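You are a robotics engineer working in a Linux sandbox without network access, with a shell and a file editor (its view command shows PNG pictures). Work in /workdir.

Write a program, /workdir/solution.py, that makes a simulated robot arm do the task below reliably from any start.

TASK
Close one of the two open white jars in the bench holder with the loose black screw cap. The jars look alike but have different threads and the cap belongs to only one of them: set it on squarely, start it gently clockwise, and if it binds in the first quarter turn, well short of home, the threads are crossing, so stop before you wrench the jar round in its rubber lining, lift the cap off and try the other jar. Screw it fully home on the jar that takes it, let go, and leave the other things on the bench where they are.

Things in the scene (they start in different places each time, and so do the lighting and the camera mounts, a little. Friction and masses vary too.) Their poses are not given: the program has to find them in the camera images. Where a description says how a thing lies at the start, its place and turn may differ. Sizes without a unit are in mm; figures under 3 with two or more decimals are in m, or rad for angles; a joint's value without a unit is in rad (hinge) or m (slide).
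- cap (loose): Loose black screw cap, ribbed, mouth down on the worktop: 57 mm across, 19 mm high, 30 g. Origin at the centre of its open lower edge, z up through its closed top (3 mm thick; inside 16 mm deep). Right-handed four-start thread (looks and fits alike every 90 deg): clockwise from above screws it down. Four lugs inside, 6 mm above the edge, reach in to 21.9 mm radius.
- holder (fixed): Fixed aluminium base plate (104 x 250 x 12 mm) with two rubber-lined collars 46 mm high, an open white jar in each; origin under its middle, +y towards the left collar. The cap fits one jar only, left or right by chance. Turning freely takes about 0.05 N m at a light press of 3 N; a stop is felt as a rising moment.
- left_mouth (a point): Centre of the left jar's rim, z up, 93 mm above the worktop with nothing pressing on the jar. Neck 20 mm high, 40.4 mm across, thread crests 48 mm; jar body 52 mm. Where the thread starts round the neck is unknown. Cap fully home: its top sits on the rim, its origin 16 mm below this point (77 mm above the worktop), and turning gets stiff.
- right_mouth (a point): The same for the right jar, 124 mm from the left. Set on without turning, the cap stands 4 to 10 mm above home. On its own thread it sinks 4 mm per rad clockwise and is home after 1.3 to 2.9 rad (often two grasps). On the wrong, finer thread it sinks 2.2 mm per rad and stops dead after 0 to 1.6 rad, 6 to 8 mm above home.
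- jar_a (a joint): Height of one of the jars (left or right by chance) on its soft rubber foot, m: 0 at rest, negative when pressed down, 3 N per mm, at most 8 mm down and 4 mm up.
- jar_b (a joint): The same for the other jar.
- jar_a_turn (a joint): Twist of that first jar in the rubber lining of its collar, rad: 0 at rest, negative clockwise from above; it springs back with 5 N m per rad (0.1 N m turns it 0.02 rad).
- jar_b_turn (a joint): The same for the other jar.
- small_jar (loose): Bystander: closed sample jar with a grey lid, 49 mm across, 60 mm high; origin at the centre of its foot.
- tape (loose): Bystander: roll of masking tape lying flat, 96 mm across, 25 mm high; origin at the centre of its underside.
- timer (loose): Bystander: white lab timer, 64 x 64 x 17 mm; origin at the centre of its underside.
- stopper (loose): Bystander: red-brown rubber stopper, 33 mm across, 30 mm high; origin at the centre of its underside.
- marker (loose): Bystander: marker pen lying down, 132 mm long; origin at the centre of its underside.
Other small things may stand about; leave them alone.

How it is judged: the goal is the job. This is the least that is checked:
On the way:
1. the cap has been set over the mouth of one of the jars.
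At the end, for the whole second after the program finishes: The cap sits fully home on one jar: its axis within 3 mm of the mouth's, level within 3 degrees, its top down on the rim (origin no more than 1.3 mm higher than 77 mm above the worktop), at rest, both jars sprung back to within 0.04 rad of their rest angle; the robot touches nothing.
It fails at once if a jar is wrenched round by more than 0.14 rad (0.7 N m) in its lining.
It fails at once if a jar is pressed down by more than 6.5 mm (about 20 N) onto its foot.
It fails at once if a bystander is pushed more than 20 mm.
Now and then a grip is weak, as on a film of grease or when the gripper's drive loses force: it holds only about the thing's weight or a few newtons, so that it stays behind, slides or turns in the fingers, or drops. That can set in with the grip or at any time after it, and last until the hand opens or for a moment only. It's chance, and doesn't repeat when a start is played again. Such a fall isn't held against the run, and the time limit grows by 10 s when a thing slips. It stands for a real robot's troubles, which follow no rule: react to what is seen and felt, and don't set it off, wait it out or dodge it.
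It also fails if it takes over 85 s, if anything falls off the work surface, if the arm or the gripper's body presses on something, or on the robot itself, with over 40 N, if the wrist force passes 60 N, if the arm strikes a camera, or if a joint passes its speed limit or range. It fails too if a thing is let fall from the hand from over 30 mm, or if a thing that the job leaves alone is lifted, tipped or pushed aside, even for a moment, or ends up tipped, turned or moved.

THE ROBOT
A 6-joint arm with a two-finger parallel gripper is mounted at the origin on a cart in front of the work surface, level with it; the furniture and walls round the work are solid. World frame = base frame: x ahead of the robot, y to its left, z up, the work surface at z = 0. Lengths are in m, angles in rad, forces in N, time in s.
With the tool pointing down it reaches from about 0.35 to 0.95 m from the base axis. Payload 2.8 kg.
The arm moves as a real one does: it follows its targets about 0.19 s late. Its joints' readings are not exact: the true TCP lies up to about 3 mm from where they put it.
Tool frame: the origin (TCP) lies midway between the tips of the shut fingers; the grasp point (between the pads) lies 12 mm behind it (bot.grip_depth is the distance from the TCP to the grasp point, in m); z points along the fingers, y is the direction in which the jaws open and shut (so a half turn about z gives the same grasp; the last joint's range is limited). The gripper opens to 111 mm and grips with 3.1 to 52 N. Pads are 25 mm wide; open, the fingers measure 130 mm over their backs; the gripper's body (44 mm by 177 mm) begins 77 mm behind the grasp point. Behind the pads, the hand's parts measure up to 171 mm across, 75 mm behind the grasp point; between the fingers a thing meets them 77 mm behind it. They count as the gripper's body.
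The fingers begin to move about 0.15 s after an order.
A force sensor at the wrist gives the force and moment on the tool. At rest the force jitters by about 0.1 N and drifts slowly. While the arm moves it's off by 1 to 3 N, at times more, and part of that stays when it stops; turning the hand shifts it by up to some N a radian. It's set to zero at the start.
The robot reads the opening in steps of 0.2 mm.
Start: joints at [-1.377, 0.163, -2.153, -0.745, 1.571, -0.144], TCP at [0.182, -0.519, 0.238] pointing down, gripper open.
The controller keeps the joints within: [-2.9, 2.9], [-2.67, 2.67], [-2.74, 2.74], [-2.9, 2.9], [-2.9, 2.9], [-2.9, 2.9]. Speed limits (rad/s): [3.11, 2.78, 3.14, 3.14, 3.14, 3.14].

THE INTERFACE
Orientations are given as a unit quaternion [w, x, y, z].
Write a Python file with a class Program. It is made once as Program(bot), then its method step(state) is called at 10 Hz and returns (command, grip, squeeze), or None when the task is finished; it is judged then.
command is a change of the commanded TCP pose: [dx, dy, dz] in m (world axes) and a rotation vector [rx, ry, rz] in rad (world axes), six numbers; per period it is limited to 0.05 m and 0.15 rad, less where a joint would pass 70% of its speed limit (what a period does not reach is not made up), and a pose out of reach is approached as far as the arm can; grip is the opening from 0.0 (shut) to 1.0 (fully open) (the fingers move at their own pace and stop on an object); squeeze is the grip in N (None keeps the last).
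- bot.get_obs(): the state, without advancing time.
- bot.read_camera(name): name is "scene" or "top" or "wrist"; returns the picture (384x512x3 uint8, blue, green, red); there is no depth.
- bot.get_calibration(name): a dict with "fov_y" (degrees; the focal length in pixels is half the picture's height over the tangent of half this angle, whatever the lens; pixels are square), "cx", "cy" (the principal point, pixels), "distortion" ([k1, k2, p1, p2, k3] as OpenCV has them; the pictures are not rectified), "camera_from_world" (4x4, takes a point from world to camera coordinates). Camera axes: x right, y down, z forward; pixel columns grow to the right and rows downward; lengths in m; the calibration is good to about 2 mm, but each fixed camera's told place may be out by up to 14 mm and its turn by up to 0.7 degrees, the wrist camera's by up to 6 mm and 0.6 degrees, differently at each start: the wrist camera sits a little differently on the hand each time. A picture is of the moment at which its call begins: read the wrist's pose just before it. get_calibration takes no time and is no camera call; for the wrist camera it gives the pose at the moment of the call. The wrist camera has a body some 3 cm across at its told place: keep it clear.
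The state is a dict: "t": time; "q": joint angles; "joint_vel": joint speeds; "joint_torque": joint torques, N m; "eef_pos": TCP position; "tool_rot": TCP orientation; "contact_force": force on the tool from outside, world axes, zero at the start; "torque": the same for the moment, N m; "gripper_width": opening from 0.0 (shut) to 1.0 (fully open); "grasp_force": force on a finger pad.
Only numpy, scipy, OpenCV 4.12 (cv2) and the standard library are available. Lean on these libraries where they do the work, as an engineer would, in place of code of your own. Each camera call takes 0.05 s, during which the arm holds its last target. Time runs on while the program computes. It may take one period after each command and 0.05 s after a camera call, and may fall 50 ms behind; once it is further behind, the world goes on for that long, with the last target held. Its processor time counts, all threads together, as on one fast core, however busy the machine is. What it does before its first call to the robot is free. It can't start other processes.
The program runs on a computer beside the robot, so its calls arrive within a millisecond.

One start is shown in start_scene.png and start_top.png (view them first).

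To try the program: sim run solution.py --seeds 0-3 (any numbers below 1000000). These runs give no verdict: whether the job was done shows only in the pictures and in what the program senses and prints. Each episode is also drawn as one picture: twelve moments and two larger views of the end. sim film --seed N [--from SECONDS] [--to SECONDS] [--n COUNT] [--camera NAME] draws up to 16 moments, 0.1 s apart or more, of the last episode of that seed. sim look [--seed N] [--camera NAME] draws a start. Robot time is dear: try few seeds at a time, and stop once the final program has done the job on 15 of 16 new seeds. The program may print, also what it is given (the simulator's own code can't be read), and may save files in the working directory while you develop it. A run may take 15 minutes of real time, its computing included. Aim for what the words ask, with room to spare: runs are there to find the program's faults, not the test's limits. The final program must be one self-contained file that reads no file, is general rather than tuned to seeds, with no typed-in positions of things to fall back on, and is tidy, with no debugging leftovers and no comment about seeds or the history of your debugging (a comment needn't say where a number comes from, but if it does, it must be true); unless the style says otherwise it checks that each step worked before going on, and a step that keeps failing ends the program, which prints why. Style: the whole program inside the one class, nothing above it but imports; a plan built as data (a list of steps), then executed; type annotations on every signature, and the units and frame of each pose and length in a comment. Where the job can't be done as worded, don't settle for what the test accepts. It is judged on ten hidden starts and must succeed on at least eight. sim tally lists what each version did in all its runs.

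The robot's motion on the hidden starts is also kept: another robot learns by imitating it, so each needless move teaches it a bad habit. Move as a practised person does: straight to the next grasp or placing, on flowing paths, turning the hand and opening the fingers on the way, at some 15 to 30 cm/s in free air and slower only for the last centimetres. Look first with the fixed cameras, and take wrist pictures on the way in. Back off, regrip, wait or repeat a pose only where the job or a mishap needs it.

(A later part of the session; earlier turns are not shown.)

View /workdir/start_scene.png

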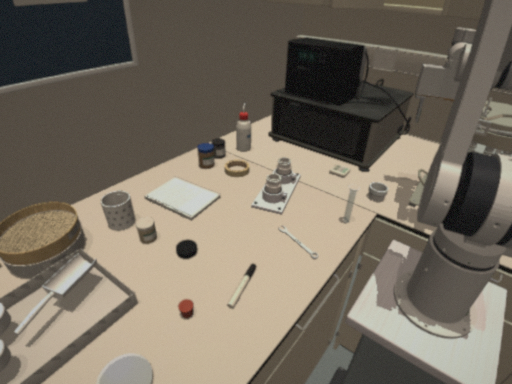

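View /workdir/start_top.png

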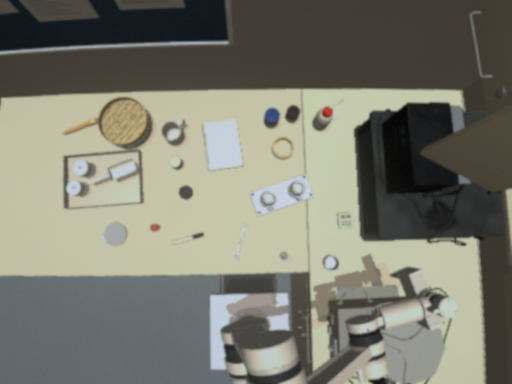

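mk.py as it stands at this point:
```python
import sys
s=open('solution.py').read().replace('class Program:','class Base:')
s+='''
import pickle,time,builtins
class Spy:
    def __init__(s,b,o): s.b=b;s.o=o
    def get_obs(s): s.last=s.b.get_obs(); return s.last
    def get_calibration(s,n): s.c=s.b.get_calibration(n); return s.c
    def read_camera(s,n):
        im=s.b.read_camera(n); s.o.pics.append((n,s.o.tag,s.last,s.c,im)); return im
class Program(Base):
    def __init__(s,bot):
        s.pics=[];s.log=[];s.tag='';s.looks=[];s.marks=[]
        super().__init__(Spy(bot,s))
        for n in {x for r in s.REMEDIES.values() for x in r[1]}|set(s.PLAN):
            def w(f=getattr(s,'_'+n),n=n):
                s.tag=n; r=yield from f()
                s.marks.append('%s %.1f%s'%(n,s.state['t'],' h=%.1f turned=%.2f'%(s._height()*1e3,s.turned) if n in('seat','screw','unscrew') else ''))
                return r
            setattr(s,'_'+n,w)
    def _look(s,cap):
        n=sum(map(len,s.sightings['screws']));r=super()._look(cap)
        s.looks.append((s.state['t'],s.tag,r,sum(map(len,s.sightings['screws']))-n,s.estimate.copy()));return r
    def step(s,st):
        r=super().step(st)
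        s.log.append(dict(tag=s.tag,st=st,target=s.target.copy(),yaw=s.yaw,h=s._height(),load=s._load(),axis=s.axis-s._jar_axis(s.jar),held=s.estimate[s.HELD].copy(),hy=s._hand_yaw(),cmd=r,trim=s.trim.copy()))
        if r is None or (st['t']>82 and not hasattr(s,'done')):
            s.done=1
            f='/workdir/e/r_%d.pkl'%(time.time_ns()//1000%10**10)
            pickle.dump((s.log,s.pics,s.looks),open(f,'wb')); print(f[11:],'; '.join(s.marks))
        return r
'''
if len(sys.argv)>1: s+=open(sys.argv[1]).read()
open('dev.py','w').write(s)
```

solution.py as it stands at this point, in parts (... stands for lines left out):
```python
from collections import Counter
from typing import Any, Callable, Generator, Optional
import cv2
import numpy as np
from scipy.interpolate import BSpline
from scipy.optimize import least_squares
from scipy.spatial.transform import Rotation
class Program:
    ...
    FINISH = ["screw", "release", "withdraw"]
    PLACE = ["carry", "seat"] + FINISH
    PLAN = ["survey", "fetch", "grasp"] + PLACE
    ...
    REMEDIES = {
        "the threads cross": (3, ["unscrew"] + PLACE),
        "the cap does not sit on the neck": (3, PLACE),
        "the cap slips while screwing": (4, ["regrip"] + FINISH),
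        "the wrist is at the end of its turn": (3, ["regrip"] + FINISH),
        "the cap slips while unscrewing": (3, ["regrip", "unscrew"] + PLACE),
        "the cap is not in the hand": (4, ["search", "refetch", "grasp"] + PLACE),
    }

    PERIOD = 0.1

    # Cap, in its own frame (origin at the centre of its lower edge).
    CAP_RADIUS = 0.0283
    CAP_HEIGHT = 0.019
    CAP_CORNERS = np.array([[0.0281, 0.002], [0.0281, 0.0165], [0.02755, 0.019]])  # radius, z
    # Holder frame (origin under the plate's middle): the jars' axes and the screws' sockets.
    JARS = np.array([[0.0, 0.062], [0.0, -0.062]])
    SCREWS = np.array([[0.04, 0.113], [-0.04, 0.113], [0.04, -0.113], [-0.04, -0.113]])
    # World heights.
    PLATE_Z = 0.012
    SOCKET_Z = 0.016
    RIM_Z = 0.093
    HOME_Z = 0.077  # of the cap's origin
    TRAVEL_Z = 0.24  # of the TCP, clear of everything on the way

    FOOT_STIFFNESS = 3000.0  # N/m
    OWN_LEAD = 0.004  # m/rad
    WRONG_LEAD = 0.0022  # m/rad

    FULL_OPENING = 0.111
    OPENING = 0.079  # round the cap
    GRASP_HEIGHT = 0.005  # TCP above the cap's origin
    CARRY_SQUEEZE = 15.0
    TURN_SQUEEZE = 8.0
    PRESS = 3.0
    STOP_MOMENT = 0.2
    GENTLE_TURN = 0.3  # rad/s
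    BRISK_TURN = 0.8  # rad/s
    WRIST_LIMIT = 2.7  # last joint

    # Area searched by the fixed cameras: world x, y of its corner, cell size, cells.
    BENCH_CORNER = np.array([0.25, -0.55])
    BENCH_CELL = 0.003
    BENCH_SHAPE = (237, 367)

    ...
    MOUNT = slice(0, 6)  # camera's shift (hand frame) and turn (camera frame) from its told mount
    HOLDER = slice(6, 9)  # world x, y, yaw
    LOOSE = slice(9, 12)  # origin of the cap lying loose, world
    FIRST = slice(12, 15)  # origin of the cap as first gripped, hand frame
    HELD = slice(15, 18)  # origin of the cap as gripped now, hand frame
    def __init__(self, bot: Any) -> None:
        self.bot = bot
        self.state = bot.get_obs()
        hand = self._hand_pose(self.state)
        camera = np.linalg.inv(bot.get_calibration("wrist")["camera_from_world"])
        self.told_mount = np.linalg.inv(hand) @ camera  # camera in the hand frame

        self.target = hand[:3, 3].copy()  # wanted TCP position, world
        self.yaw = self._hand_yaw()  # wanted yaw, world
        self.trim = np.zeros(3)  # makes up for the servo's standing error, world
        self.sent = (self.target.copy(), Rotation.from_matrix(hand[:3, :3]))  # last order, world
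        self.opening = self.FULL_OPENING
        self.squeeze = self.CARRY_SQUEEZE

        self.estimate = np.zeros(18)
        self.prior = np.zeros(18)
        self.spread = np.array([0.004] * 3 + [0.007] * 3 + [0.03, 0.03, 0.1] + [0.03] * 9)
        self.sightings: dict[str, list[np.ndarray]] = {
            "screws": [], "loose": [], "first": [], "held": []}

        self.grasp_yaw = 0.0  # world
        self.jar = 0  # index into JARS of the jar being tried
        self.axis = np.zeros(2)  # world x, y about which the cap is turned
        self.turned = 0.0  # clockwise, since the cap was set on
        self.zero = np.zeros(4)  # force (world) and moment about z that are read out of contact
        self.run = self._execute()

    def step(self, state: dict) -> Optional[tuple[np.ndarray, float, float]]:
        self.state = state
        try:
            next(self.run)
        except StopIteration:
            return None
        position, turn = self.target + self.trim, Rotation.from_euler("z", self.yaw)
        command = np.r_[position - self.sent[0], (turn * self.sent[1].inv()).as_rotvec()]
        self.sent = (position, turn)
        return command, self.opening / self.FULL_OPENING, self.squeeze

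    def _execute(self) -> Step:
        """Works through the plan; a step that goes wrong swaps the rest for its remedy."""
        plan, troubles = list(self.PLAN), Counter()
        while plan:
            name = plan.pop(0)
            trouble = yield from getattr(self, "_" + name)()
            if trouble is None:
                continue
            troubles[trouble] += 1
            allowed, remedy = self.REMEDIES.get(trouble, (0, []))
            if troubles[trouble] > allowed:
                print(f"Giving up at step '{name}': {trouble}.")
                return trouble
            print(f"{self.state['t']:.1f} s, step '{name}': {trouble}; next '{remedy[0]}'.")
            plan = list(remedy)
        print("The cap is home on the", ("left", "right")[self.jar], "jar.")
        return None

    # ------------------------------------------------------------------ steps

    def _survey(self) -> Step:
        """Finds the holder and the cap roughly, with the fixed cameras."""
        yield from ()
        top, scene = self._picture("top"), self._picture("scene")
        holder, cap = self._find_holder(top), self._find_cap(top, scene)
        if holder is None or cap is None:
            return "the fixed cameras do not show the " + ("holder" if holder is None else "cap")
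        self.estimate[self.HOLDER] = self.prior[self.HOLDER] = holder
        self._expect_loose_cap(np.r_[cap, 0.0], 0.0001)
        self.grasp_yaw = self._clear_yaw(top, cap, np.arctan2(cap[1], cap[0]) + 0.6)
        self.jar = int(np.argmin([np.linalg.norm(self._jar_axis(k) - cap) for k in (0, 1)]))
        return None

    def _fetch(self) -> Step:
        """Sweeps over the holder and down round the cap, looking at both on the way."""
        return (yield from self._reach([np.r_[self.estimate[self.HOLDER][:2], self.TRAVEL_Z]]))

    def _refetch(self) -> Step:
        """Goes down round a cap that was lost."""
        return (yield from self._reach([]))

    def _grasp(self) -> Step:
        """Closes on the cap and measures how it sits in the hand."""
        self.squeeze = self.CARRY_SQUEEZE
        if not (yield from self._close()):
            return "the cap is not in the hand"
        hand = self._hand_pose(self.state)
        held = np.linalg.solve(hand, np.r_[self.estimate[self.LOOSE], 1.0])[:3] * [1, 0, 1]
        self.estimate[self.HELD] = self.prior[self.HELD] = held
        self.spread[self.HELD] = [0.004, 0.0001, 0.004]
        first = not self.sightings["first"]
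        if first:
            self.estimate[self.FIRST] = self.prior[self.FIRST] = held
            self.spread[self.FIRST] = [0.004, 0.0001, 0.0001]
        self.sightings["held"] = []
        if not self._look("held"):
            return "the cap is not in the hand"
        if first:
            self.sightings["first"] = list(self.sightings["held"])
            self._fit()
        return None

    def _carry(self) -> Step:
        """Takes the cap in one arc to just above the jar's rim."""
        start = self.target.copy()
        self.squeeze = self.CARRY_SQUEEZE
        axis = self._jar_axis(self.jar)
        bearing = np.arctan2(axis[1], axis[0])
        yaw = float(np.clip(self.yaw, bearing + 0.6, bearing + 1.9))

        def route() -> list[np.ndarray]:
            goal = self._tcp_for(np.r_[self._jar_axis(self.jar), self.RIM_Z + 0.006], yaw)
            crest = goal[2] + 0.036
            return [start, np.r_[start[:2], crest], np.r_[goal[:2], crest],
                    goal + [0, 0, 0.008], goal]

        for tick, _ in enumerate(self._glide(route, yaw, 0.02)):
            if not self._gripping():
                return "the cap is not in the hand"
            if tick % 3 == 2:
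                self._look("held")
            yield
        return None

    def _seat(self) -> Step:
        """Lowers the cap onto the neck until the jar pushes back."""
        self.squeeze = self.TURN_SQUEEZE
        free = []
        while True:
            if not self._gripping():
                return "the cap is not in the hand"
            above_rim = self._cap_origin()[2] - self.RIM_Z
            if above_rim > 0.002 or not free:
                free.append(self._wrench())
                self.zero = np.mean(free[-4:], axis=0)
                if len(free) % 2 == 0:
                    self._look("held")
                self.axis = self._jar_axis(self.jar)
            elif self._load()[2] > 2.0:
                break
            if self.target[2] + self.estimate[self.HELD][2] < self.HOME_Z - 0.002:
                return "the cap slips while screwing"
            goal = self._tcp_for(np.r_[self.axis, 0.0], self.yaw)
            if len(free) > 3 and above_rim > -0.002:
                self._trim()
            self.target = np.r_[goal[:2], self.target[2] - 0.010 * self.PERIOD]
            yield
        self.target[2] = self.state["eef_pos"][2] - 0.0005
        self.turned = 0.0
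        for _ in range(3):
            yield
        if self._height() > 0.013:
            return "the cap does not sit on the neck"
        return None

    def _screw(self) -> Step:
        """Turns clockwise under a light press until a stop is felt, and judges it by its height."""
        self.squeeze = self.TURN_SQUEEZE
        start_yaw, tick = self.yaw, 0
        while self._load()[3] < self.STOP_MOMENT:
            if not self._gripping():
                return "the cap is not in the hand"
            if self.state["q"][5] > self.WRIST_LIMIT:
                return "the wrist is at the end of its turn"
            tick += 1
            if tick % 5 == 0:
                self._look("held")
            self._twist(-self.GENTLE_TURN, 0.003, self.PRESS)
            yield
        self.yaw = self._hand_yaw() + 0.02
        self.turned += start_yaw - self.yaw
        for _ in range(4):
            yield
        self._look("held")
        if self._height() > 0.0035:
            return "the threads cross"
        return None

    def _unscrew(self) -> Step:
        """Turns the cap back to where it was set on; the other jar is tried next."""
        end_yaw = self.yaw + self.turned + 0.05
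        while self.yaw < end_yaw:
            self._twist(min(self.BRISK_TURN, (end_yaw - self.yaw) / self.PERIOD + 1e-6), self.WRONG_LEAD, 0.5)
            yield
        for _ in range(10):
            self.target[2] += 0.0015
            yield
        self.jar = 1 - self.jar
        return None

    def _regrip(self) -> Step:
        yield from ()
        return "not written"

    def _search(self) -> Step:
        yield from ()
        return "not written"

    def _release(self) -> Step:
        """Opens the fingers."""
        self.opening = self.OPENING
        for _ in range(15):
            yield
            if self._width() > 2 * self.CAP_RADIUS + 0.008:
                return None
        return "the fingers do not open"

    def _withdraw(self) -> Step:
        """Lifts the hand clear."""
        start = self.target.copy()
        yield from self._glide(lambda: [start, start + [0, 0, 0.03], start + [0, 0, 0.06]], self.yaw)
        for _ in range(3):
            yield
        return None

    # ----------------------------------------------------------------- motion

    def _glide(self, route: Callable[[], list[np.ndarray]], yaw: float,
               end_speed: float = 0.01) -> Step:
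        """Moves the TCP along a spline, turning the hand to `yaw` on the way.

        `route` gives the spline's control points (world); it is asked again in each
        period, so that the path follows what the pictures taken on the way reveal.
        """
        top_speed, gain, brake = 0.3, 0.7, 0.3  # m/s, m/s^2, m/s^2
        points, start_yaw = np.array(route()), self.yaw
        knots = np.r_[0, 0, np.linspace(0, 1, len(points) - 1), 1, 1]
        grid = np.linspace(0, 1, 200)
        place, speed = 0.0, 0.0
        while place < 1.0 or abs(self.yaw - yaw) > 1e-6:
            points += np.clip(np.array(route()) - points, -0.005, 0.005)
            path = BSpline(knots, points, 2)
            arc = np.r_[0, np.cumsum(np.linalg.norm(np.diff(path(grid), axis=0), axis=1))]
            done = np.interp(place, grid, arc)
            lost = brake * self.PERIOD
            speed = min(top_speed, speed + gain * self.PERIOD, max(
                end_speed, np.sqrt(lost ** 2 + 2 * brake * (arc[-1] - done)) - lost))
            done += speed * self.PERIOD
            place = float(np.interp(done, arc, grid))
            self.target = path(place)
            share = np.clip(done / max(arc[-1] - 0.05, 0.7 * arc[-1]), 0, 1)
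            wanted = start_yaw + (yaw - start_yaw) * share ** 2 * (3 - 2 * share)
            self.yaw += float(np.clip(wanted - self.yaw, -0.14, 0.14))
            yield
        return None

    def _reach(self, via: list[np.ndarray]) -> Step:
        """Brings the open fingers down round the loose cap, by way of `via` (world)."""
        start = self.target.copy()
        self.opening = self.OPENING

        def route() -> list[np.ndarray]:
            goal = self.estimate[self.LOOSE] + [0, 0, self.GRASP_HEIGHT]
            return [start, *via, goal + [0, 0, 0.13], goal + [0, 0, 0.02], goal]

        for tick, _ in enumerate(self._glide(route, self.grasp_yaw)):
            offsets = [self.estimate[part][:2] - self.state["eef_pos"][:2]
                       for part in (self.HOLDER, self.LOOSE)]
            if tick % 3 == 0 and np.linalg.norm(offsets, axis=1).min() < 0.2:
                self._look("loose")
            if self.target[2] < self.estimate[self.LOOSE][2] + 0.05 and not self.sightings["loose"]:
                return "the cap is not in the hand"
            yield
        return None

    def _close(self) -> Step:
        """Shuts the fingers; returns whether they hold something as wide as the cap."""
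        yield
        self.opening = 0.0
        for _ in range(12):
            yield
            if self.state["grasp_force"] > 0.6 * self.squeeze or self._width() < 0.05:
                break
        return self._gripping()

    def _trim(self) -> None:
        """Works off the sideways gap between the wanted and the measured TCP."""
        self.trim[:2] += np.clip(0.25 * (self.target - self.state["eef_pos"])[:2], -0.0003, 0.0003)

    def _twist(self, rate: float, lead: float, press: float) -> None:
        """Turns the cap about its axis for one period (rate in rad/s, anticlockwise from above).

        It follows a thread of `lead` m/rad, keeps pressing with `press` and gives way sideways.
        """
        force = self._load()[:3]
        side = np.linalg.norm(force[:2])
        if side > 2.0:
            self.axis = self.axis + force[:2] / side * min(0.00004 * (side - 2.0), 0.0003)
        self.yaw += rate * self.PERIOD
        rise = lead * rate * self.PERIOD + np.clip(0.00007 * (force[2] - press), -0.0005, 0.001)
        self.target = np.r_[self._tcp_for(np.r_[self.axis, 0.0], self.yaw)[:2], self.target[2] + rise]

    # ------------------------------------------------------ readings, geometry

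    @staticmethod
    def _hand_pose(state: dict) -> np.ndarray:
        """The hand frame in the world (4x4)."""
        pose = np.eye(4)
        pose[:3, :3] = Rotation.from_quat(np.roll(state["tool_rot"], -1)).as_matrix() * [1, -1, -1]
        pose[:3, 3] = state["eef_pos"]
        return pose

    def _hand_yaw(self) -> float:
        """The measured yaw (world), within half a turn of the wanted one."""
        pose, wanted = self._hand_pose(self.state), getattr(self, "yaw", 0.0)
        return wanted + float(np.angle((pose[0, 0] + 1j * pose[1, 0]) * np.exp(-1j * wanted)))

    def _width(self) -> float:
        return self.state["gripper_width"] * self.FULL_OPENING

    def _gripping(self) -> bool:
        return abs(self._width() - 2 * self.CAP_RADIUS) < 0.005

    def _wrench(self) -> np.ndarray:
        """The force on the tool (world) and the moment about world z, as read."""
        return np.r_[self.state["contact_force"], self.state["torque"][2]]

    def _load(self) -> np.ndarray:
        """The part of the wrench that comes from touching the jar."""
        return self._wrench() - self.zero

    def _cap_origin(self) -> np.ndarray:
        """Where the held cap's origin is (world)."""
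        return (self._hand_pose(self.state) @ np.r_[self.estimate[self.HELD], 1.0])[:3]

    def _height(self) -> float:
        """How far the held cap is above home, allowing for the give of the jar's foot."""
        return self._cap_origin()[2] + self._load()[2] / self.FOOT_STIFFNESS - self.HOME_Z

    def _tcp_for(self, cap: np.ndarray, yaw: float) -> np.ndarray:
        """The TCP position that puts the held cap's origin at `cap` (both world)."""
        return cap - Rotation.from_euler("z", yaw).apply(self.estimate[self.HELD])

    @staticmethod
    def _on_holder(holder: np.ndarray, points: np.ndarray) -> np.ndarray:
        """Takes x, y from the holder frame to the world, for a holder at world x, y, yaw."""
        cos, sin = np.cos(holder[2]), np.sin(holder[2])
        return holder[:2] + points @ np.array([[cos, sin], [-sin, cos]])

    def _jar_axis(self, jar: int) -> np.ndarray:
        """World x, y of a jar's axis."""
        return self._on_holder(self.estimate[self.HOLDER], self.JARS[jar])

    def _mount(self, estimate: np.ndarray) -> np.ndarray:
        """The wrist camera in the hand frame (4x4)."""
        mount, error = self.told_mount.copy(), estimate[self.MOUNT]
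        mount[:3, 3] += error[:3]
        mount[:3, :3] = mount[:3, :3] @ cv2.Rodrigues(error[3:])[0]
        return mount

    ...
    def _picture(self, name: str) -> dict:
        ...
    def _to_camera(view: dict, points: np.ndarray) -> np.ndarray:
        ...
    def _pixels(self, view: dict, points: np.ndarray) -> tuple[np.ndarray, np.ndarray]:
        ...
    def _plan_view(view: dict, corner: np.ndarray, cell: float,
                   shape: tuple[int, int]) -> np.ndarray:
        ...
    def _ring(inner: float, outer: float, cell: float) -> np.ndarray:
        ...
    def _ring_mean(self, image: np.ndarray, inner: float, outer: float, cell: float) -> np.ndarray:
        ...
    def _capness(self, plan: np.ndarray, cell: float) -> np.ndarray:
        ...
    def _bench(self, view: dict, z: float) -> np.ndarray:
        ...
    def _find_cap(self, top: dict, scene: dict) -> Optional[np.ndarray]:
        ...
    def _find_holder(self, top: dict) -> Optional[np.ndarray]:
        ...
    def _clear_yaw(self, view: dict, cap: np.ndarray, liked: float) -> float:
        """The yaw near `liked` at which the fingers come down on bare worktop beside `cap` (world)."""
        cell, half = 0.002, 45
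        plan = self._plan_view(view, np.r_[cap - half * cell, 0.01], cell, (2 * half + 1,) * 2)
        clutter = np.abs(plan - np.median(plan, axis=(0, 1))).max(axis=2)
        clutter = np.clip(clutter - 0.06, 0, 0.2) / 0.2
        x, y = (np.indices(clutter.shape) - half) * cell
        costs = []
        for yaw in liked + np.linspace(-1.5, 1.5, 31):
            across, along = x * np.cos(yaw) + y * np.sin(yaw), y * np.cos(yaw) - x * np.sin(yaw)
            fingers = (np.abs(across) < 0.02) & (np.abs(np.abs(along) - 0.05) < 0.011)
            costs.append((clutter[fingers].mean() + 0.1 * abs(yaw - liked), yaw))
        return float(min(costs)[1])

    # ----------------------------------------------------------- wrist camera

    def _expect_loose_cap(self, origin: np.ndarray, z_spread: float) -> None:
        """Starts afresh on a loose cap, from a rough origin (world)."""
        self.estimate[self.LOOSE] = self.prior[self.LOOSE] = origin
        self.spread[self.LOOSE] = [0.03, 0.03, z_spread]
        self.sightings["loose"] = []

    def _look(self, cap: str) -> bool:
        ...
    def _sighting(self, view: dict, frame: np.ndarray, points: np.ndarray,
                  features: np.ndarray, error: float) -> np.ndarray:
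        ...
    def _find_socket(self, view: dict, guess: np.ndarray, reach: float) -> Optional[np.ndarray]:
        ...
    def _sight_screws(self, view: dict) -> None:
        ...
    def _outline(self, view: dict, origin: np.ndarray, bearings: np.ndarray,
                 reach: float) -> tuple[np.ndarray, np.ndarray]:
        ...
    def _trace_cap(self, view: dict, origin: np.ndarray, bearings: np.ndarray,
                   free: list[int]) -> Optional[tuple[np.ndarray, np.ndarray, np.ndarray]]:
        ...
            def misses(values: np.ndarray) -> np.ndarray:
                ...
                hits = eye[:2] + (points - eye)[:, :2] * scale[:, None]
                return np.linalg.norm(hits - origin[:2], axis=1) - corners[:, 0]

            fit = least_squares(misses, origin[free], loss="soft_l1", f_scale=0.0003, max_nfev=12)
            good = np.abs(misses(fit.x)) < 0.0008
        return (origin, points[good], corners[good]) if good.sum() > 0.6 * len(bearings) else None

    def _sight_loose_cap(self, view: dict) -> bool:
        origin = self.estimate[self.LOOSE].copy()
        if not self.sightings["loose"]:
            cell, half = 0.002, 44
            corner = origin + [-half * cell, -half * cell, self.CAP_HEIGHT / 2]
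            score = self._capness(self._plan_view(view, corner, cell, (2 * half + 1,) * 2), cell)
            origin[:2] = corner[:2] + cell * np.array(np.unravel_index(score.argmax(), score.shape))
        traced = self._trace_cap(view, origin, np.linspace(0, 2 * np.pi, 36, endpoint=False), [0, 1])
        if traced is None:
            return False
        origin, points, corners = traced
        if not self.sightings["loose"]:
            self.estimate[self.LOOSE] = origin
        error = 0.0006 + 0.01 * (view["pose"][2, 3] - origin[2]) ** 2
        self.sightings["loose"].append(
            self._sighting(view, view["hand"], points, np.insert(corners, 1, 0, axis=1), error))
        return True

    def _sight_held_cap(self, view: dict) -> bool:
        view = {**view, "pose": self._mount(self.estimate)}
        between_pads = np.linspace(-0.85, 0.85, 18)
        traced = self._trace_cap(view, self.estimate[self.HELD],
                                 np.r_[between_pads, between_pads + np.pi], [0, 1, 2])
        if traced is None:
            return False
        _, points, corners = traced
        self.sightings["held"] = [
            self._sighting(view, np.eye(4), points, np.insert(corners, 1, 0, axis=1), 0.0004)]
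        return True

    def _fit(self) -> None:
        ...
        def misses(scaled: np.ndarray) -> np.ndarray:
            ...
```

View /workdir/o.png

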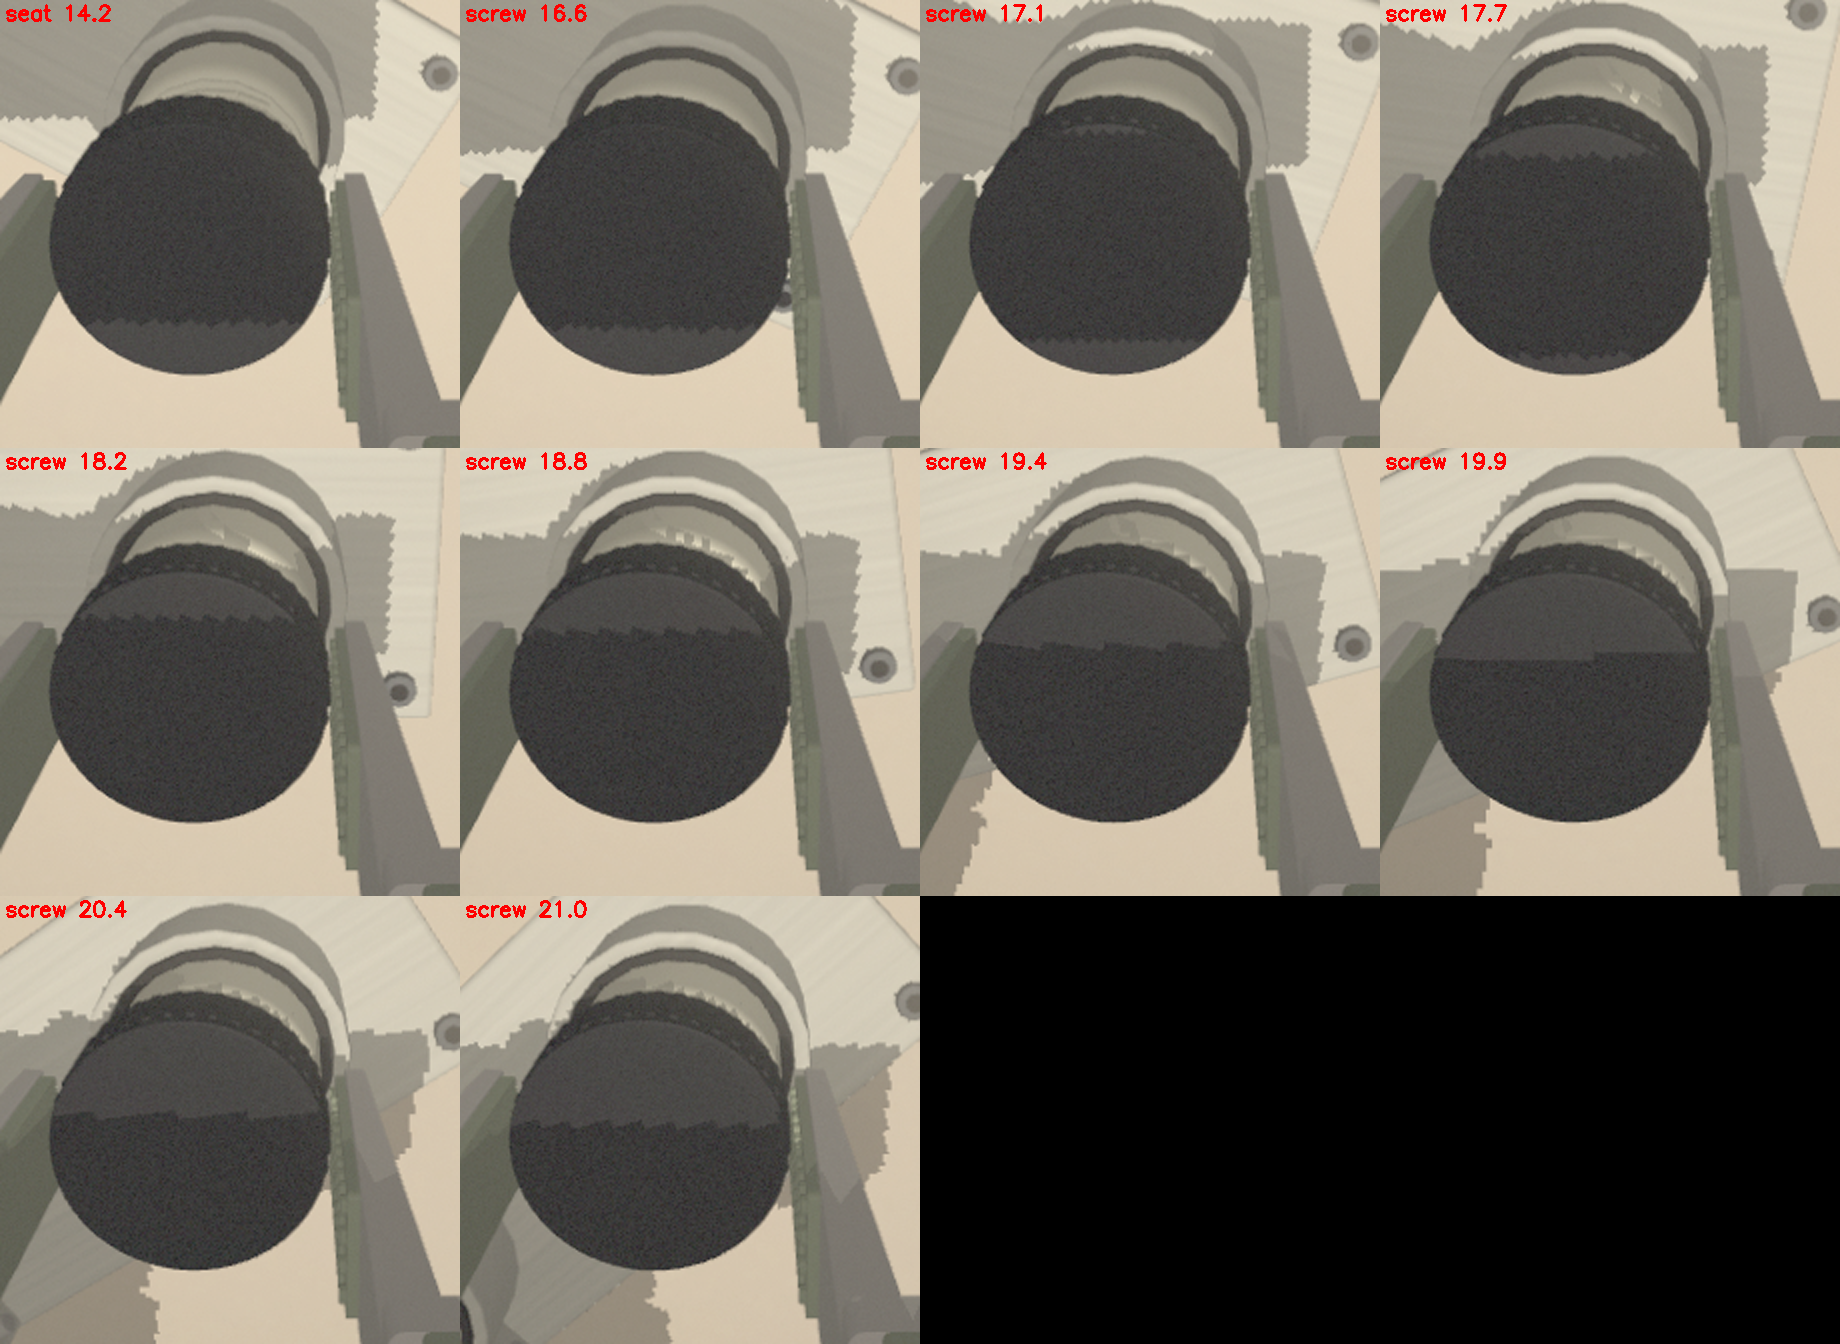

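```bash
cd /workdir; python3 - <<'E'
s=open('solution.py').read()
def rep(a,b):
    global s
    assert s.count(a)==1,a
    s=s.replace(a,b)
def between(a,b,new):
    global s
    i=s.index(a);j=s.index(b,i);s=s[:i]+new+s[j:]
between('    FINISH =','    PERIOD =','''    PICK = ["refetch", "grasp"]
    CLOSE = ["screw", "release", "withdraw"]
    PLACE = ["carry", "seat"] + CLOSE
    PLAN = ["survey", "fetch", "grasp"] + PLACE

    # What can go wrong -> (how often it is put up with, the plan from there on).
    CROSSED = "the threads cross"
    PERCHED = "the cap does not go down over the neck"
    SLIPS_ON = "the cap does not follow the hand onto the jar"
    SLIPS_OFF = "the cap does not follow the hand off the jar"
    WOUND_UP = "the wrist is at the end of its turn"
    LOST = "the hand has no hold of the cap"
    ON_JAR = "the cap lies on a jar"
    UNSEEN = "the wrist camera does not find the cap"
    REMEDIES = {
        CROSSED: (3, ["unscrew"] + PLACE),
        PERCHED: (2, ["set_down", "release", "search"] + PICK + PLACE),
        SLIPS_ON: (4, ["release", "regrip"] + CLOSE),
        SLIPS_OFF: (3, ["release", "regrip", "unscrew"] + PLACE),
        WOUND_UP: (2, ["release", "regrip"] + CLOSE),
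        LOST: (4, ["search"] + PICK + PLACE),
        ON_JAR: (3, PICK + CLOSE),
        UNSEEN: (2, ["stand_back"] + PLAN),
    }

''')
rep('''    TRAVEL_Z = 0.24  # of the TCP, clear of everything on the way
''','''    CLEAR_Z = 0.135  # of the TCP, clear of the jars
    TRAVEL_Z = 0.24  # of the TCP, clear of everything on the way to the holder
''')
between('    CARRY_SQUEEZE =','    WRIST_LIMIT','''    SQUEEZE = 11.0
    PRESS = 3.0
    STOP_MOMENT = 0.2
    HOME_BAND = 0.0025  # a stop lower than this above home is home, a higher one a crossed thread
    GENTLE_TURN = 0.35  # rad/s
    BRISK_TURN = 0.6  # rad/s
''')
between('        self.target = hand[:3, 3].copy()','        self.estimate = np','''        self.start = hand[:3, 3].copy()  # TCP, world
        self.target = self.start.copy()  # wanted TCP position, world
        self.yaw = float(np.arctan2(hand[1, 0], hand[0, 0]))  # wanted yaw, world
        self.trim = np.zeros(3)  # makes up for the servo's standing error, world
        self.sent = (self.start.copy(), Rotation.from_matrix(hand[:3, :3]))  # last order, world
        self.opening = self.FULL_OPENING

''')
rep('''        self.axis = np.zeros(2)  # world x, y about which the cap is turned
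''','''        self.bare_spot = np.zeros(2)  # world x, y from which the cap was taken
        self.gripped = np.zeros(3)  # HELD less FIRST when the fingers closed, hand frame
        self.give = np.zeros(2)  # how far the hand has yielded from the jar's axis, world x, y
''')
rep('self.FULL_OPENING, self.squeeze','self.FULL_OPENING, self.SQUEEZE')
rep('''            print(f"{self.state['t']:.1f} s, step '{name}': {trouble}; next '{remedy[0]}'.")
''','''            print(f"At {self.state['t']:.1f} s, step '{name}': {trouble}.")
''')
between('    def _survey','    # ----------------------------------------------------------------- motion','''    def _survey(self) -> Step:
        """Finds the holder and the cap roughly, with the fixed cameras."""
        yield from ()
        top, scene = self._picture("top"), self._picture("scene")
        if not self.sightings["screws"]:
            holder = self._find_holder(top)
            if holder is None:
                return "the top camera does not show the holder"
            self.estimate[self.HOLDER] = self.prior[self.HOLDER] = holder
        cap = self._find_cap(top, scene)
        if cap is None:
            return "the fixed cameras do not show the cap"
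        if not self.sightings["first"]:
            self.jar = self._nearest_jar(cap)[0]
        self._expect_loose_cap(np.r_[cap, 0.0])
        self.grasp_yaw = self._clear_yaw(top, cap, np.arctan2(cap[1], cap[0]) + 0.6)
        return None

    def _fetch(self) -> Step:
        """Sweeps over the holder and down round the cap, looking at both on the way."""
        return (yield from self._reach(np.r_[self.estimate[self.HOLDER][:2], self.TRAVEL_Z]))

    def _refetch(self) -> Step:
        """Goes down round a cap that has been found again."""
        return (yield from self._reach(np.r_[self.estimate[self.LOOSE][:2], self.CLEAR_Z]))

    def _grasp(self) -> Step:
        """Closes on the loose cap."""
        cap = self.estimate[self.LOOSE].copy()
        if not self.sightings["first"]:
            self.bare_spot = cap[:2]
        return None if (yield from self._close_on(cap)) else self.LOST

    def _carry(self) -> Step:
        """Takes the cap in one arc to just above the jar's rim."""
        if not self.sightings["screws"]:
            return "the wrist camera has not found the holder"
        yaw = self._screwing_yaw(self.yaw)
        return (yield from self._transfer(
            lambda: np.r_[self._jar_axis(self.jar), self.RIM_Z + 0.005], yaw))

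    def _seat(self) -> Step:
        """Lowers the cap onto the neck until the jar pushes back."""
        self.give, self.turned = np.zeros(2), 0.0
        free, grip = [], self._grip_offset()
        for tick in range(60):
            if not self._gripping():
                return self.LOST
            if tick < 4 or self._cap_origin()[2] > self.RIM_Z + 0.001:
                free.append(self._wrench())
                self.zero = np.mean(free[-4:], axis=0)
            elif self._load()[2] > 2.0:
                self.target[2] += 0.0015
                return self.PERCHED if self._height() > 0.0125 else None
            if tick % 3 == 0:
                self._look("held")
            if self._height() < -0.002 or self._grip_offset()[2] - grip[2] > 0.0025:
                break
            self._steer(0.0, -0.011, settled=tick > 2)
            yield
        return self.SLIPS_ON

    def _screw(self) -> Step:
        """Turns clockwise under a light press until a stop is felt, and judges it by its height."""
        rate, trail = 0.0, []
        while self._load()[3] < self.STOP_MOMENT:
            if not self._gripping():
                return self.LOST
            if self.state["q"][5] > self.WRIST_LIMIT:
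                return self.WOUND_UP
            if len(trail) % 4 == 3:
                self._look("held")
            height, press = self._height(), self._load()[2]
            trail.append((self.turned, height))
            earlier = [h for turned, h in trail if turned < self.turned - 0.9]
            if self._slipping() or (earlier and np.mean(earlier[-3:]) - height < 0.0007):
                return self.SLIPS_ON
            taken = height < self.HOME_BAND + 0.001 or trail[0][1] - height > 0.004
            rate = min(rate + 0.12, self.BRISK_TURN if taken or rate > self.GENTLE_TURN
                       else self.GENTLE_TURN)
            # The hand waits for the thread to take off a surplus of press, because
            # reversing the arm by a millimetre makes its joints stick.
            sink = self.OWN_LEAD * rate * np.clip(2 - press / self.PRESS, 0, 2.5)
            self._steer(-rate, 0.001 * max(press - 3 * self.PRESS, 0) - sink)
            yield
        self._steer((self._yaw_lag() + 0.02) / self.PERIOD, 0.0)
        yield
        yield
        if not self._look("held"):
            return self.SLIPS_ON
        return self.CROSSED if self._height() > self.HOME_BAND else None

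    def _unscrew(self) -> Step:
        """Turns the cap back and lifts it until its lugs are free; the other jar is tried next."""
        for tick in range(70):
            if not self._gripping():
                return self.LOST
            if tick % 4 == 3:
                self._look("held")
            if self._slipping() or self.state["q"][5] < -self.WRIST_LIMIT:
                break
            press = self._load()[2]
            if self._cap_origin()[2] > self.RIM_Z - 0.005 and self.turned <= 0 and press > -3.5:
                self.jar = 1 - self.jar
                return None
            if press < -3.5:
                self.target[2] = min(self.target[2], self.state["eef_pos"][2])
                self.turned = max(self.turned, 0.1)
            if self.turned > 0:
                rate = 1.5 * self.BRISK_TURN
                self._steer(rate, self.WRONG_LEAD * rate + 0.001 * np.clip(press, -2, 6))
            else:
                self._steer(0.0, 0.014)
            yield
        return self.SLIPS_OFF

    def _release(self) -> Step:
        """Opens the fingers."""
        self.opening = self.OPENING
        for _ in range(15):
            yield
            if self._width() > 2 * self.CAP_RADIUS + 0.008:
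                return None
        return "the fingers do not open"

    def _withdraw(self) -> Step:
        """Lifts the hand clear and sees that the cap has stayed on the jar."""
        yield from self._rise(self.CLEAR_Z)
        yield
        return None if self._cap_on_jar(self._picture("wrist"), self.jar) is not None else self.LOST

    def _regrip(self) -> Step:
        """Takes a fresh hold of the cap on the jar, with enough turn left in the wrist."""
        height = np.clip(self._height(), 0, 0.011)
        cap = np.r_[self._jar_axis(self.jar) + self.give, self.HOME_Z + height]
        wrist, needed = self.state["q"][5], height / self.OWN_LEAD + 0.9
        wanted = np.clip(wrist, -1.0, max(self.WRIST_LIMIT - needed, -1.0))
        goal = cap + [0, 0, self.GRASP_HEIGHT]
        start, start_yaw = self.target.copy(), self.yaw
        for share in self._eased(np.linspace(0, 1, 4 + int(11 * abs(wrist - wanted)))[1:]):
            self.target = start + share * (goal - start)
            self.yaw = start_yaw + share * (wrist - wanted)
            yield
        return None if (yield from self._close_on(cap)) else self.LOST

    def _set_down(self) -> Step:
        """Takes the cap back to where it lay, so that it can be gripped squarely."""
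        trouble = yield from self._transfer(lambda: np.r_[self.bare_spot, 0.004], self.yaw)
        for _ in range(2):
            yield
        return trouble

    def _search(self) -> Step:
        """Looks for a lost cap with the wrist camera, from close by and then from higher up."""
        if self.opening == 0.0 and self._cap_origin()[2] > self.RIM_Z:
            for _ in range(4):
                yield
            if self._width() > 0.012:
                return "the cap hangs askew in the fingers"
        yield from self._release()
        for z in (self.CLEAR_Z, self.TRAVEL_Z):
            yield from self._rise(z)
            view = self._picture("wrist")
            for jar in (self.jar, 1 - self.jar):
                cap = self._cap_on_jar(view, jar)
                if cap is not None:
                    self.jar, self.give = jar, np.zeros(2)
                    self.grasp_yaw = self._screwing_yaw(self.yaw)
                    self._expect_loose_cap(cap)
                    return self.ON_JAR
            cap = self._spot_cap(view, np.r_[self.target[:2], 0.0], 0.24)
            if cap is not None:
                self._expect_loose_cap(cap)
                self.grasp_yaw = self._clear_yaw(view, cap[:2], np.arctan2(cap[1], cap[0]) + 0.6)
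                return None
        return self.UNSEEN

    def _stand_back(self) -> Step:
        """Takes the arm out of the fixed cameras' way."""
        here, goal = self.target.copy(), (self.start + np.r_[self._jar_axis(1), self.TRAVEL_Z]) / 2
        yield from self._glide(lambda: [here, np.r_[here[:2], self.TRAVEL_Z], goal],
                               float(np.arctan2(goal[1], goal[0])))
        return None

''')
between('        top_speed, gain, brake','    # ------------------------------------------------------ readings','''        top_speed, gain, brake = 0.3, 0.7, 0.3  # m/s, m/s^2, m/s^2
        points, start_yaw = np.array(route()), self.yaw
        knots = np.r_[0, 0, np.linspace(0, 1, len(points) - 1), 1, 1]
        grid = np.linspace(0, 1, 200)
        place, speed, slack = 0.0, 0.0, brake * self.PERIOD
        while place < 1.0:
            points += np.clip(np.array(route()) - points, -0.005, 0.005)
            path = BSpline(knots, points, 2)
            arc = np.r_[0, np.cumsum(np.linalg.norm(np.diff(path(grid), axis=0), axis=1))]
            done = np.interp(place, grid, arc)
            turning = max(arc[-1] - 0.05, 0.5 * arc[-1])  # length of path over which the hand turns
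            speed = min(top_speed, speed + gain * self.PERIOD,
                        0.9 * turning / max(abs(yaw - start_yaw), 0.001),
                        max(0.015, np.sqrt(slack ** 2 + 2 * brake * (arc[-1] - done)) - slack))
            done += speed * self.PERIOD
            place = float(np.interp(done, arc, grid))
            self.target = path(place)
            self.yaw = start_yaw + (yaw - start_yaw) * self._eased(min(done / turning, 1.0))
            yield
        return None

    @staticmethod
    def _eased(share: Any) -> Any:
        """Maps 0..1 onto itself, starting and ending at rest."""
        return share ** 2 * (3 - 2 * share)

    def _rise(self, z: float) -> Step:
        """Lifts the TCP straight up to world height z, unless it is about there already."""
        here, goal = self.target.copy(), np.r_[self.target[:2], z]
        if z > here[2] + 0.005:
            yield from self._glide(lambda: [here, (here + goal) / 2, goal], self.yaw)
        return None

    def _reach(self, via: np.ndarray) -> Step:
        """Brings the open fingers down round the loose cap, by way of `via` (world)."""
        here = self.target.copy()
        self.opening = self.OPENING

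        def route() -> list[np.ndarray]:
            goal = self.estimate[self.LOOSE] + [0, 0, self.GRASP_HEIGHT]
            return [here, via, np.r_[goal[:2], self.CLEAR_Z], goal + [0, 0, 0.02], goal]

        for tick, _ in enumerate(self._glide(route, self.grasp_yaw)):
            gaps = [np.linalg.norm(self.estimate[part][:2] - self.state["eef_pos"][:2])
                    for part in (self.HOLDER, self.LOOSE)]
            if tick % 3 == 0 and min(gaps) < 0.2:
                self._look("loose")
            if self.target[2] < self.estimate[self.LOOSE][2] + 0.03 and not self.sightings["loose"]:
                return self.LOST
            if self.state["contact_force"][2] > 15.0:
                self.target[2] = self.state["eef_pos"][2] + 0.003
                return self.LOST
            yield
        return None

    def _transfer(self, cap: Callable[[], np.ndarray], yaw: float) -> Step:
        """Carries the cap over the jars' height and straight down to the origin `cap()` (world)."""
        here = self.target.copy()
        beside_jar = self._nearest_jar(here[:2])[1] < 0.12
        lift = [np.r_[here[:2], max(here[2], self.RIM_Z) + 0.005]] if beside_jar else []

        def route() -> list[np.ndarray]:
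            goal = self._tcp_for(cap(), yaw)
            return [here, *lift, np.r_[here[:2], self.CLEAR_Z], np.r_[goal[:2], self.CLEAR_Z],
                    goal + [0, 0, 0.006], goal]

        for tick, _ in enumerate(self._glide(route, yaw)):
            if not self._gripping():
                self.target = self.sent[0] - self.trim
                return self.LOST
            if tick % 3 == 2:
                self._look("held")
            yield
        return None

    def _close_on(self, cap: np.ndarray) -> Generator[None, None, bool]:
        """Grips the cap, whose origin is about at `cap` (world), and measures how it is held.

        Returns whether the hand has a firm hold of it.
        """
        self.opening = 0.0
        for _ in range(10):
            self.zero = self.zero if self._gripping() else self._wrench()
            yield
            if self._firm() or self._width() < 0.05:
                break
        if not (self._gripping() and self._firm()):
            self.opening = self.OPENING
            return False
        held = np.linalg.solve(self._hand_pose(self.state), np.r_[cap, 1.0])[:3] * [1, 0, 1]
        self.estimate[self.HELD] = self.prior[self.HELD] = held
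        self.spread[self.HELD] = [0.005, 0.0001, 0.01]
        self.sightings["held"] = []
        if not self._sight_held_cap(self._picture("wrist")):
            self.opening = self.OPENING
            return False
        if not self.sightings["first"]:
            # The cap still stands on the worktop, so its height in the hand is known.
            self.estimate[self.FIRST] = self.prior[self.FIRST] = held
            self.spread[self.FIRST] = [0.005, 0.0001, 0.0001]
            self.sightings["first"] = list(self.sightings["held"])
        self._fit()
        self.gripped = self._grip_offset()
        return True

    def _steer(self, rate: float, climb: float, settled: bool = True) -> None:
        """Moves the cap on the jar's axis for one period, yielding to sideways force.

        `rate` is in rad/s, anticlockwise from above, and `climb` in m/s along world z.
        Once the arm has `settled` on the axis, its standing error is trimmed away as well.
        """
        force = self._load()[:2]
        side = np.linalg.norm(force)
        if side > 2.0:
            self.give = self.give + force / side * min(0.00006 * (side - 2.0), 0.0004)
        if settled:
            self.trim[:2] += np.clip(0.2 * (self.target - self.state["eef_pos"])[:2], -3e-4, 3e-4)
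        self.yaw += rate * self.PERIOD
        self.turned -= rate * self.PERIOD
        goal = self._tcp_for(np.r_[self._jar_axis(self.jar) + self.give, 0.0], self.yaw)
        shift = np.clip((goal - self.target)[:2], -0.001, 0.001)
        self.target = self.target + np.r_[shift, climb * self.PERIOD]

''')
rep('''    def _glide(self, route: Callable[[], list[np.ndarray]], yaw: float,
               end_speed: float = 0.01) -> Step:''','''    def _glide(self, route: Callable[[], list[np.ndarray]], yaw: float) -> Step:''')
between('    def _hand_yaw','    def _width','''    def _yaw_lag(self) -> float:
        """The measured yaw less the wanted one."""
        pose = self._hand_pose(self.state)
        return float(np.angle((pose[0, 0] + 1j * pose[1, 0]) * np.exp(-1j * self.yaw)))

    def _screwing_yaw(self, liked: float) -> float:
        """The yaw (world) nearest to `liked` from which the wrist can screw the cap right home."""
        x, y = self._jar_axis(self.jar)
        return float(np.clip(liked, np.arctan2(y, x) + 0.6, np.arctan2(y, x) + 1.9))

''')
rep('''    def _wrench(self)''','''    def _firm(self) -> bool:
        return self.state["grasp_force"] > 0.6 * self.SQUEEZE

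    def _grip_offset(self) -> np.ndarray:
        """Where the cap is held, from where it was first held (hand frame)."""
        return self.estimate[self.HELD] - self.estimate[self.FIRST]

    def _slipping(self) -> bool:
        """Whether the fingers have lost their force or the cap has slid in them."""
        return not self._firm() or np.linalg.norm(self._grip_offset() - self.gripped) > 0.003

    def _wrench(self)''')
rep('''    def _mount(self''','''    def _nearest_jar(self, point: np.ndarray) -> tuple[int, float]:
        """The jar nearest to a world x, y, and the distance to its axis."""
        gaps = [float(np.linalg.norm(self._jar_axis(jar) - point)) for jar in (0, 1)]
        return int(np.argmin(gaps)), min(gaps)

    def _mount(self''')
between('        costs = []','    # ----------------------------------------------------------- wrist','''        jars = self._on_holder(self.estimate[self.HOLDER], self.JARS) - cap
        costs = []
        for yaw in liked + np.linspace(-1.5, 1.5, 31):
            axes = np.array([[np.cos(yaw), -np.sin(yaw)], [np.sin(yaw), np.cos(yaw)]])
            finger = np.abs(np.abs(cells @ axes) - [0, 0.05]) < [0.02, 0.011]
            body_gap = np.linalg.norm(np.clip(np.abs(jars @ axes) - [0.022, 0.088], 0, None), axis=1)
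            crowding = max(0.0, 1 - body_gap.min() / 0.035)
            costs.append((clutter[finger.all(axis=2)].mean() + 3 * crowding
                          + 0.1 * abs(yaw - liked), yaw))
        return float(min(costs)[1])

''')
rep("        x, y = (np.indices(clutter.shape) - half) * cell\n","        cells = (np.dstack(np.indices(clutter.shape)) - half) * cell\n")
between('    def _expect_loose_cap','    def _look','''    def _expect_loose_cap(self, origin: np.ndarray) -> None:
        """Starts afresh on a loose cap, from a rough origin (world).

        Its height is left to the pictures where it may be resting on the holder.
        """
        on_holder = self._nearest_jar(origin[:2])[1] < 0.1 and bool(self.sightings["first"])
        self.estimate[self.LOOSE] = self.prior[self.LOOSE] = origin
        self.spread[self.LOOSE] = [0.03, 0.03, 0.01 if on_holder else 0.0001]
        self.sightings["loose"] = []

''')
between('    def _sight_loose_cap','        error = 0.0006','''    def _spot_cap(self, view: dict, guess: np.ndarray, reach: float) -> Optional[np.ndarray]:
        """The origin of a cap that lies level with `guess` and within `reach` of it (world)."""
        cell, border = 0.002, 22
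        half = int(reach / cell) + border
        corner = guess + [-half * cell, -half * cell, self.CAP_HEIGHT / 2]
        score = self._capness(self._plan_view(view, corner, cell, (2 * half + 1,) * 2), cell)
        score = score[border:-border, border:-border].copy()
        for _ in range(3):
            _, best, _, (column, row) = cv2.minMaxLoc(score)
            if best < 0.2:
                break
            origin = np.r_[corner[:2] + cell * (np.array([row, column]) + border), guess[2]]
            traced = self._trace_cap(view, origin, self.ALL_ROUND, [0, 1, 2])
            if traced is not None and abs(traced[0][2] - guess[2]) < 0.02:
                return traced[0]
            cv2.circle(score, (column, row), 12, 0, -1)
        return None

    def _cap_on_jar(self, view: dict, jar: int) -> Optional[np.ndarray]:
        """The cap's origin (world), if it is seen to sit on that jar."""
        cap = self._spot_cap(view, np.r_[self._jar_axis(jar), self.HOME_Z + 0.005], 0.008)
        return cap if cap is not None and self._nearest_jar(cap[:2])[1] < 0.008 else None

    def _sight_loose_cap(self, view: dict) -> bool:
        """Records the outline of the loose cap; returns whether it was made out."""
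        origin = self.estimate[self.LOOSE]
        if not self.sightings["loose"]:
            origin = self._spot_cap(view, origin, 0.045)
        traced = None if origin is None else self._trace_cap(view, origin, self.ALL_ROUND, [0, 1])
        if traced is None:
            return False
        origin, points, corners = traced
        if not self.sightings["loose"]:
            self.estimate[self.LOOSE] = origin
''')
rep('''        view = {**view, "pose": self._mount(self.estimate)}
        between_pads = np.linspace(-0.85, 0.85, 18)
        traced = self._trace_cap(view, self.estimate[self.HELD],
                                 np.r_[between_pads, between_pads + np.pi], [0, 1, 2])
''','''        """Records the outline of the cap in the hand; returns whether it was made out."""
        view = {**view, "pose": self._mount(self.estimate)}
        traced = self._trace_cap(view, self.estimate[self.HELD], self.BETWEEN_PADS, [0, 1, 2])
''')
rep('''    # Holder frame (origin''','''    # Bearings round the cap at which its outline is traced, lying loose and in the hand.
    ALL_ROUND = np.linspace(0, 2 * np.pi, 36, endpoint=False)
    BETWEEN_PADS = np.r_[np.linspace(-0.85, 0.85, 18), np.linspace(-0.85, 0.85, 18) + np.pi]
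    # Holder frame (origin''')
rep('''        self.estimate[self.LOOSE] = self.prior[self.LOOSE] = origin
        self.spread[self.LOOSE] = [0.03, 0.03, 0.01 if''','''        self.estimate[self.LOOSE] = self.prior[self.LOOSE] = origin * [1, 1, on_holder]
        self.spread[self.LOOSE] = [0.03, 0.03, 0.01 if''')
rep('''        if not self.sightings["loose"]:
            self.estimate[self.LOOSE] = origin
''','''        if not self.sightings["loose"]:
            self.estimate[self.LOOSE][:2] = origin[:2]
''')
open('solution.py','w').write(s)
m=open('mk.py').read().replace("s.axis-s._jar_axis(s.jar)","s.give.copy()").replace("s._hand_yaw()","s.yaw+s._yaw_lag()")
m=m.replace("print(f[11:],'; '.join(s.marks))","print(f[11:],'; '.join(s.marks)); L=np.array([l['load'] for l in s.log if l['tag'] in('seat','screw','unscrew','release')]+[np.zeros(4)]); print('M %.2f Fz %.1f..%.1f side %.1f'%(abs(L[:,3]).max(),L[:,2].min(),L[:,2].max(),np.hypot(L[:,0],L[:,1]).max()),'yaw %.2f'%s.grasp_yaw,'missed',[(round(x[0],1),x[1]) for x in s.looks if not x[2] and x[1]!='fetch'],'fetch',[(int(x[2]),x[3]) for x in s.looks if x[1]=='fetch'])")
open('mk.py','w').write(m)
E
python3 mk.py; sim run dev.py --seeds 2-7
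```

```text
seed 2: ran (32.45 s)
  peaks (forces smoothed over 0.04 s; joint_speed as a share of its limit): {'wrist_N': 10.25, 'joint_speed': 0.4}
  printed:
    At 13.3 s, step 'screw': the threads cross.
    At 25.2 s, step 'withdraw': the hand has no hold of the cap.
    At 25.4 s, step 'search': the cap lies on a jar.
    The cap is home on the right jar.
    r_9089630335.pkl survey 0.0; fetch 5.0; grasp 5.4; carry 8.3; seat 10.2 h=7.1 turned=0.00; screw 13.3 h=4.8 turned=0.79; unscrew 14.9 h=13.1 turned=-0.02; carry 16.6; seat 18.6 h=5.5 turned=0.00; screw 24.0 h=-2.2 turned=2.20; release 24.4; withdraw 25.2; release 25.4; search 25.4; refetch 28.8; grasp 29.1; screw 29.9 h=-2.6 turned=2.24; release 30.2; withdraw 31.1
    M 0.36 Fz -1.1..8.6 side 9.3 yaw 0.27 missed [] fetch [(0, 0), (0, 3), (0, 3), (1, 2), (1, 0), (1, 0), (1, 0), (1, 0)]
seed 3: ran (20.9 s)
  peaks (forces smoothed over 0.04 s; joint_speed as a share of its limit): {'wrist_N': 8.6, 'joint_speed': 0.34}
  printed:
    At 9.4 s, step 'screw': the threads cross.
    The cap is home on the right jar.
    r_9011299981.pkl survey 0.0; fetch 4.3; grasp 4.8; carry 6.9; seat 8.7 h=8.4 turned=0.00; screw 9.4 h=8.3 turned=0.06; unscrew 10.2 h=11.6 turned=-0.03; carry 11.8; seat 13.9 h=4.6 turned=0.00; screw 18.3 h=-1.7 turned=1.84; release 18.6; withdraw 19.6
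    M 0.36 Fz -0.9..6.5 side 8.0 yaw 0.91 missed [] fetch [(0, 0), (0, 0), (1, 3), (1, 2), (1, 1), (1, 1), (1, 0)]
seed 4: ran (28.62 s, 0.07 s of it while the program computed)
  peaks (forces smoothed over 0.04 s; joint_speed as a share of its limit): {'wrist_N': 8.19, 'joint_speed': 0.28}
  printed:
    At 13.8 s, step 'screw': the threads cross.
    At 24.0 s, step 'withdraw': the hand has no hold of the cap.
    At 25.3 s, step 'search': the wrist camera does not find the cap.
    Giving up at step 'survey': the fixed cameras do not show the cap.
    r_9046698529.pkl survey 0.0; fetch 4.8; grasp 5.2; carry 7.8; seat 9.5 h=8.7 turned=0.00; screw 13.8 h=5.3 turned=1.15; unscrew 15.7 h=13.1 turned=-0.02; carry 17.3; seat 19.6 h=2.8 turned=0.00; screw 22.8 h=-1.5 turned=1.31; release 23.1; withdraw 24.0; release 24.1; search 25.3; stand_back 27.1; survey 27.1
    M 0.38 Fz -1.7..8.9 side 6.6 yaw 1.28 missed [] fetch [(0, 0), (0, 2), (0, 4), (1, 2), (1, 1), (1, 1), (1, 0), (1, 0), (1, 0)]
seed 5: stopped at 20.21 s: the arm or the gripper's body pressed on something with over 40 N (gripper body/arm wrist3 on bath_head_c0) (20.21 s)
  peaks (forces smoothed over 0.04 s; joint_speed as a share of its limit): {'wrist_N': 50.01, 'joint_speed': 0.35}
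  printed:
    At 14.4 s, step 'withdraw': the hand has no hold of the cap.
    At 15.7 s, step 'search': the wrist camera does not find the cap.
seed 6: ran (21.2 s)
  peaks (forces smoothed over 0.04 s; joint_speed as a share of its limit): {'wrist_N': 8.55, 'joint_speed': 0.24}
  printed:
    At 10.4 s, step 'seat': the cap does not follow the hand onto the jar.
    At 16.4 s, step 'withdraw': the hand has no hold of the cap.
    At 17.8 s, step 'search': the wrist camera does not find the cap.
    Giving up at step 'survey': the fixed cameras do not show the cap.
    r_9077656912.pkl survey 0.0; fetch 4.8; grasp 5.2; carry 8.0; seat 10.4 h=3.7 turned=0.00; release 10.8; regrip 11.8; screw 15.1 h=-1.1 turned=1.37; release 15.4; withdraw 16.4; release 16.6; search 17.8; stand_back 19.8; survey 19.8
    M 0.35 Fz -3.4..6.7 side 5.0 yaw 1.10 missed [] fetch [(0, 2), (0, 3), (0, 4), (0, 2), (1, 1), (1, 0), (1, 0), (1, 0), (1, 0)]
seed 7: ran (28.74 s, 0.09 s of it while the program computed)
  peaks (forces smoothed over 0.04 s; joint_speed as a share of its limit): {'wrist_N': 8.29, 'joint_speed': 0.36}
  printed:
    At 5.4 s, step 'carry': the hand has no hold of the cap.
    At 17.0 s, step 'screw': the threads cross.
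    The cap is home on the right jar.
    r_9118171164.pkl survey 0.0; fetch 4.6; grasp 5.0; carry 5.4; release 6.1; search 7.1; refetch 8.8; grasp 9.2; carry 11.3; seat 13.1 h=8.1 turned=0.00; screw 17.0 h=5.3 turned=1.04; unscrew 18.8 h=15.4 turned=-0.04; carry 20.4; seat 22.7 h=3.3 turned=0.00; screw 26.1 h=-1.4 turned=1.49; release 26.5; withdraw 27.4
    M 0.40 Fz -1.3..8.5 side 2.3 yaw 0.34 missed [] fetch [(0, 0), (0, 3), (1, 4), (1, 3), (1, 1), (1, 1), (1, 0), (1, 0)]
seed 2 drawn, picture: /workdir/pics/film_22_2.png
seed 3 drawn, picture: /workdir/pics/film_22_3.png
seed 4 drawn, picture: /workdir/pics/film_22_4.png
seed 5 drawn, picture: /workdir/pics/film_22_5.png
seed 6 drawn, picture: /workdir/pics/film_22_6.png
seed 7 drawn, picture: /workdir/pics/film_22_7.png
6 run
```

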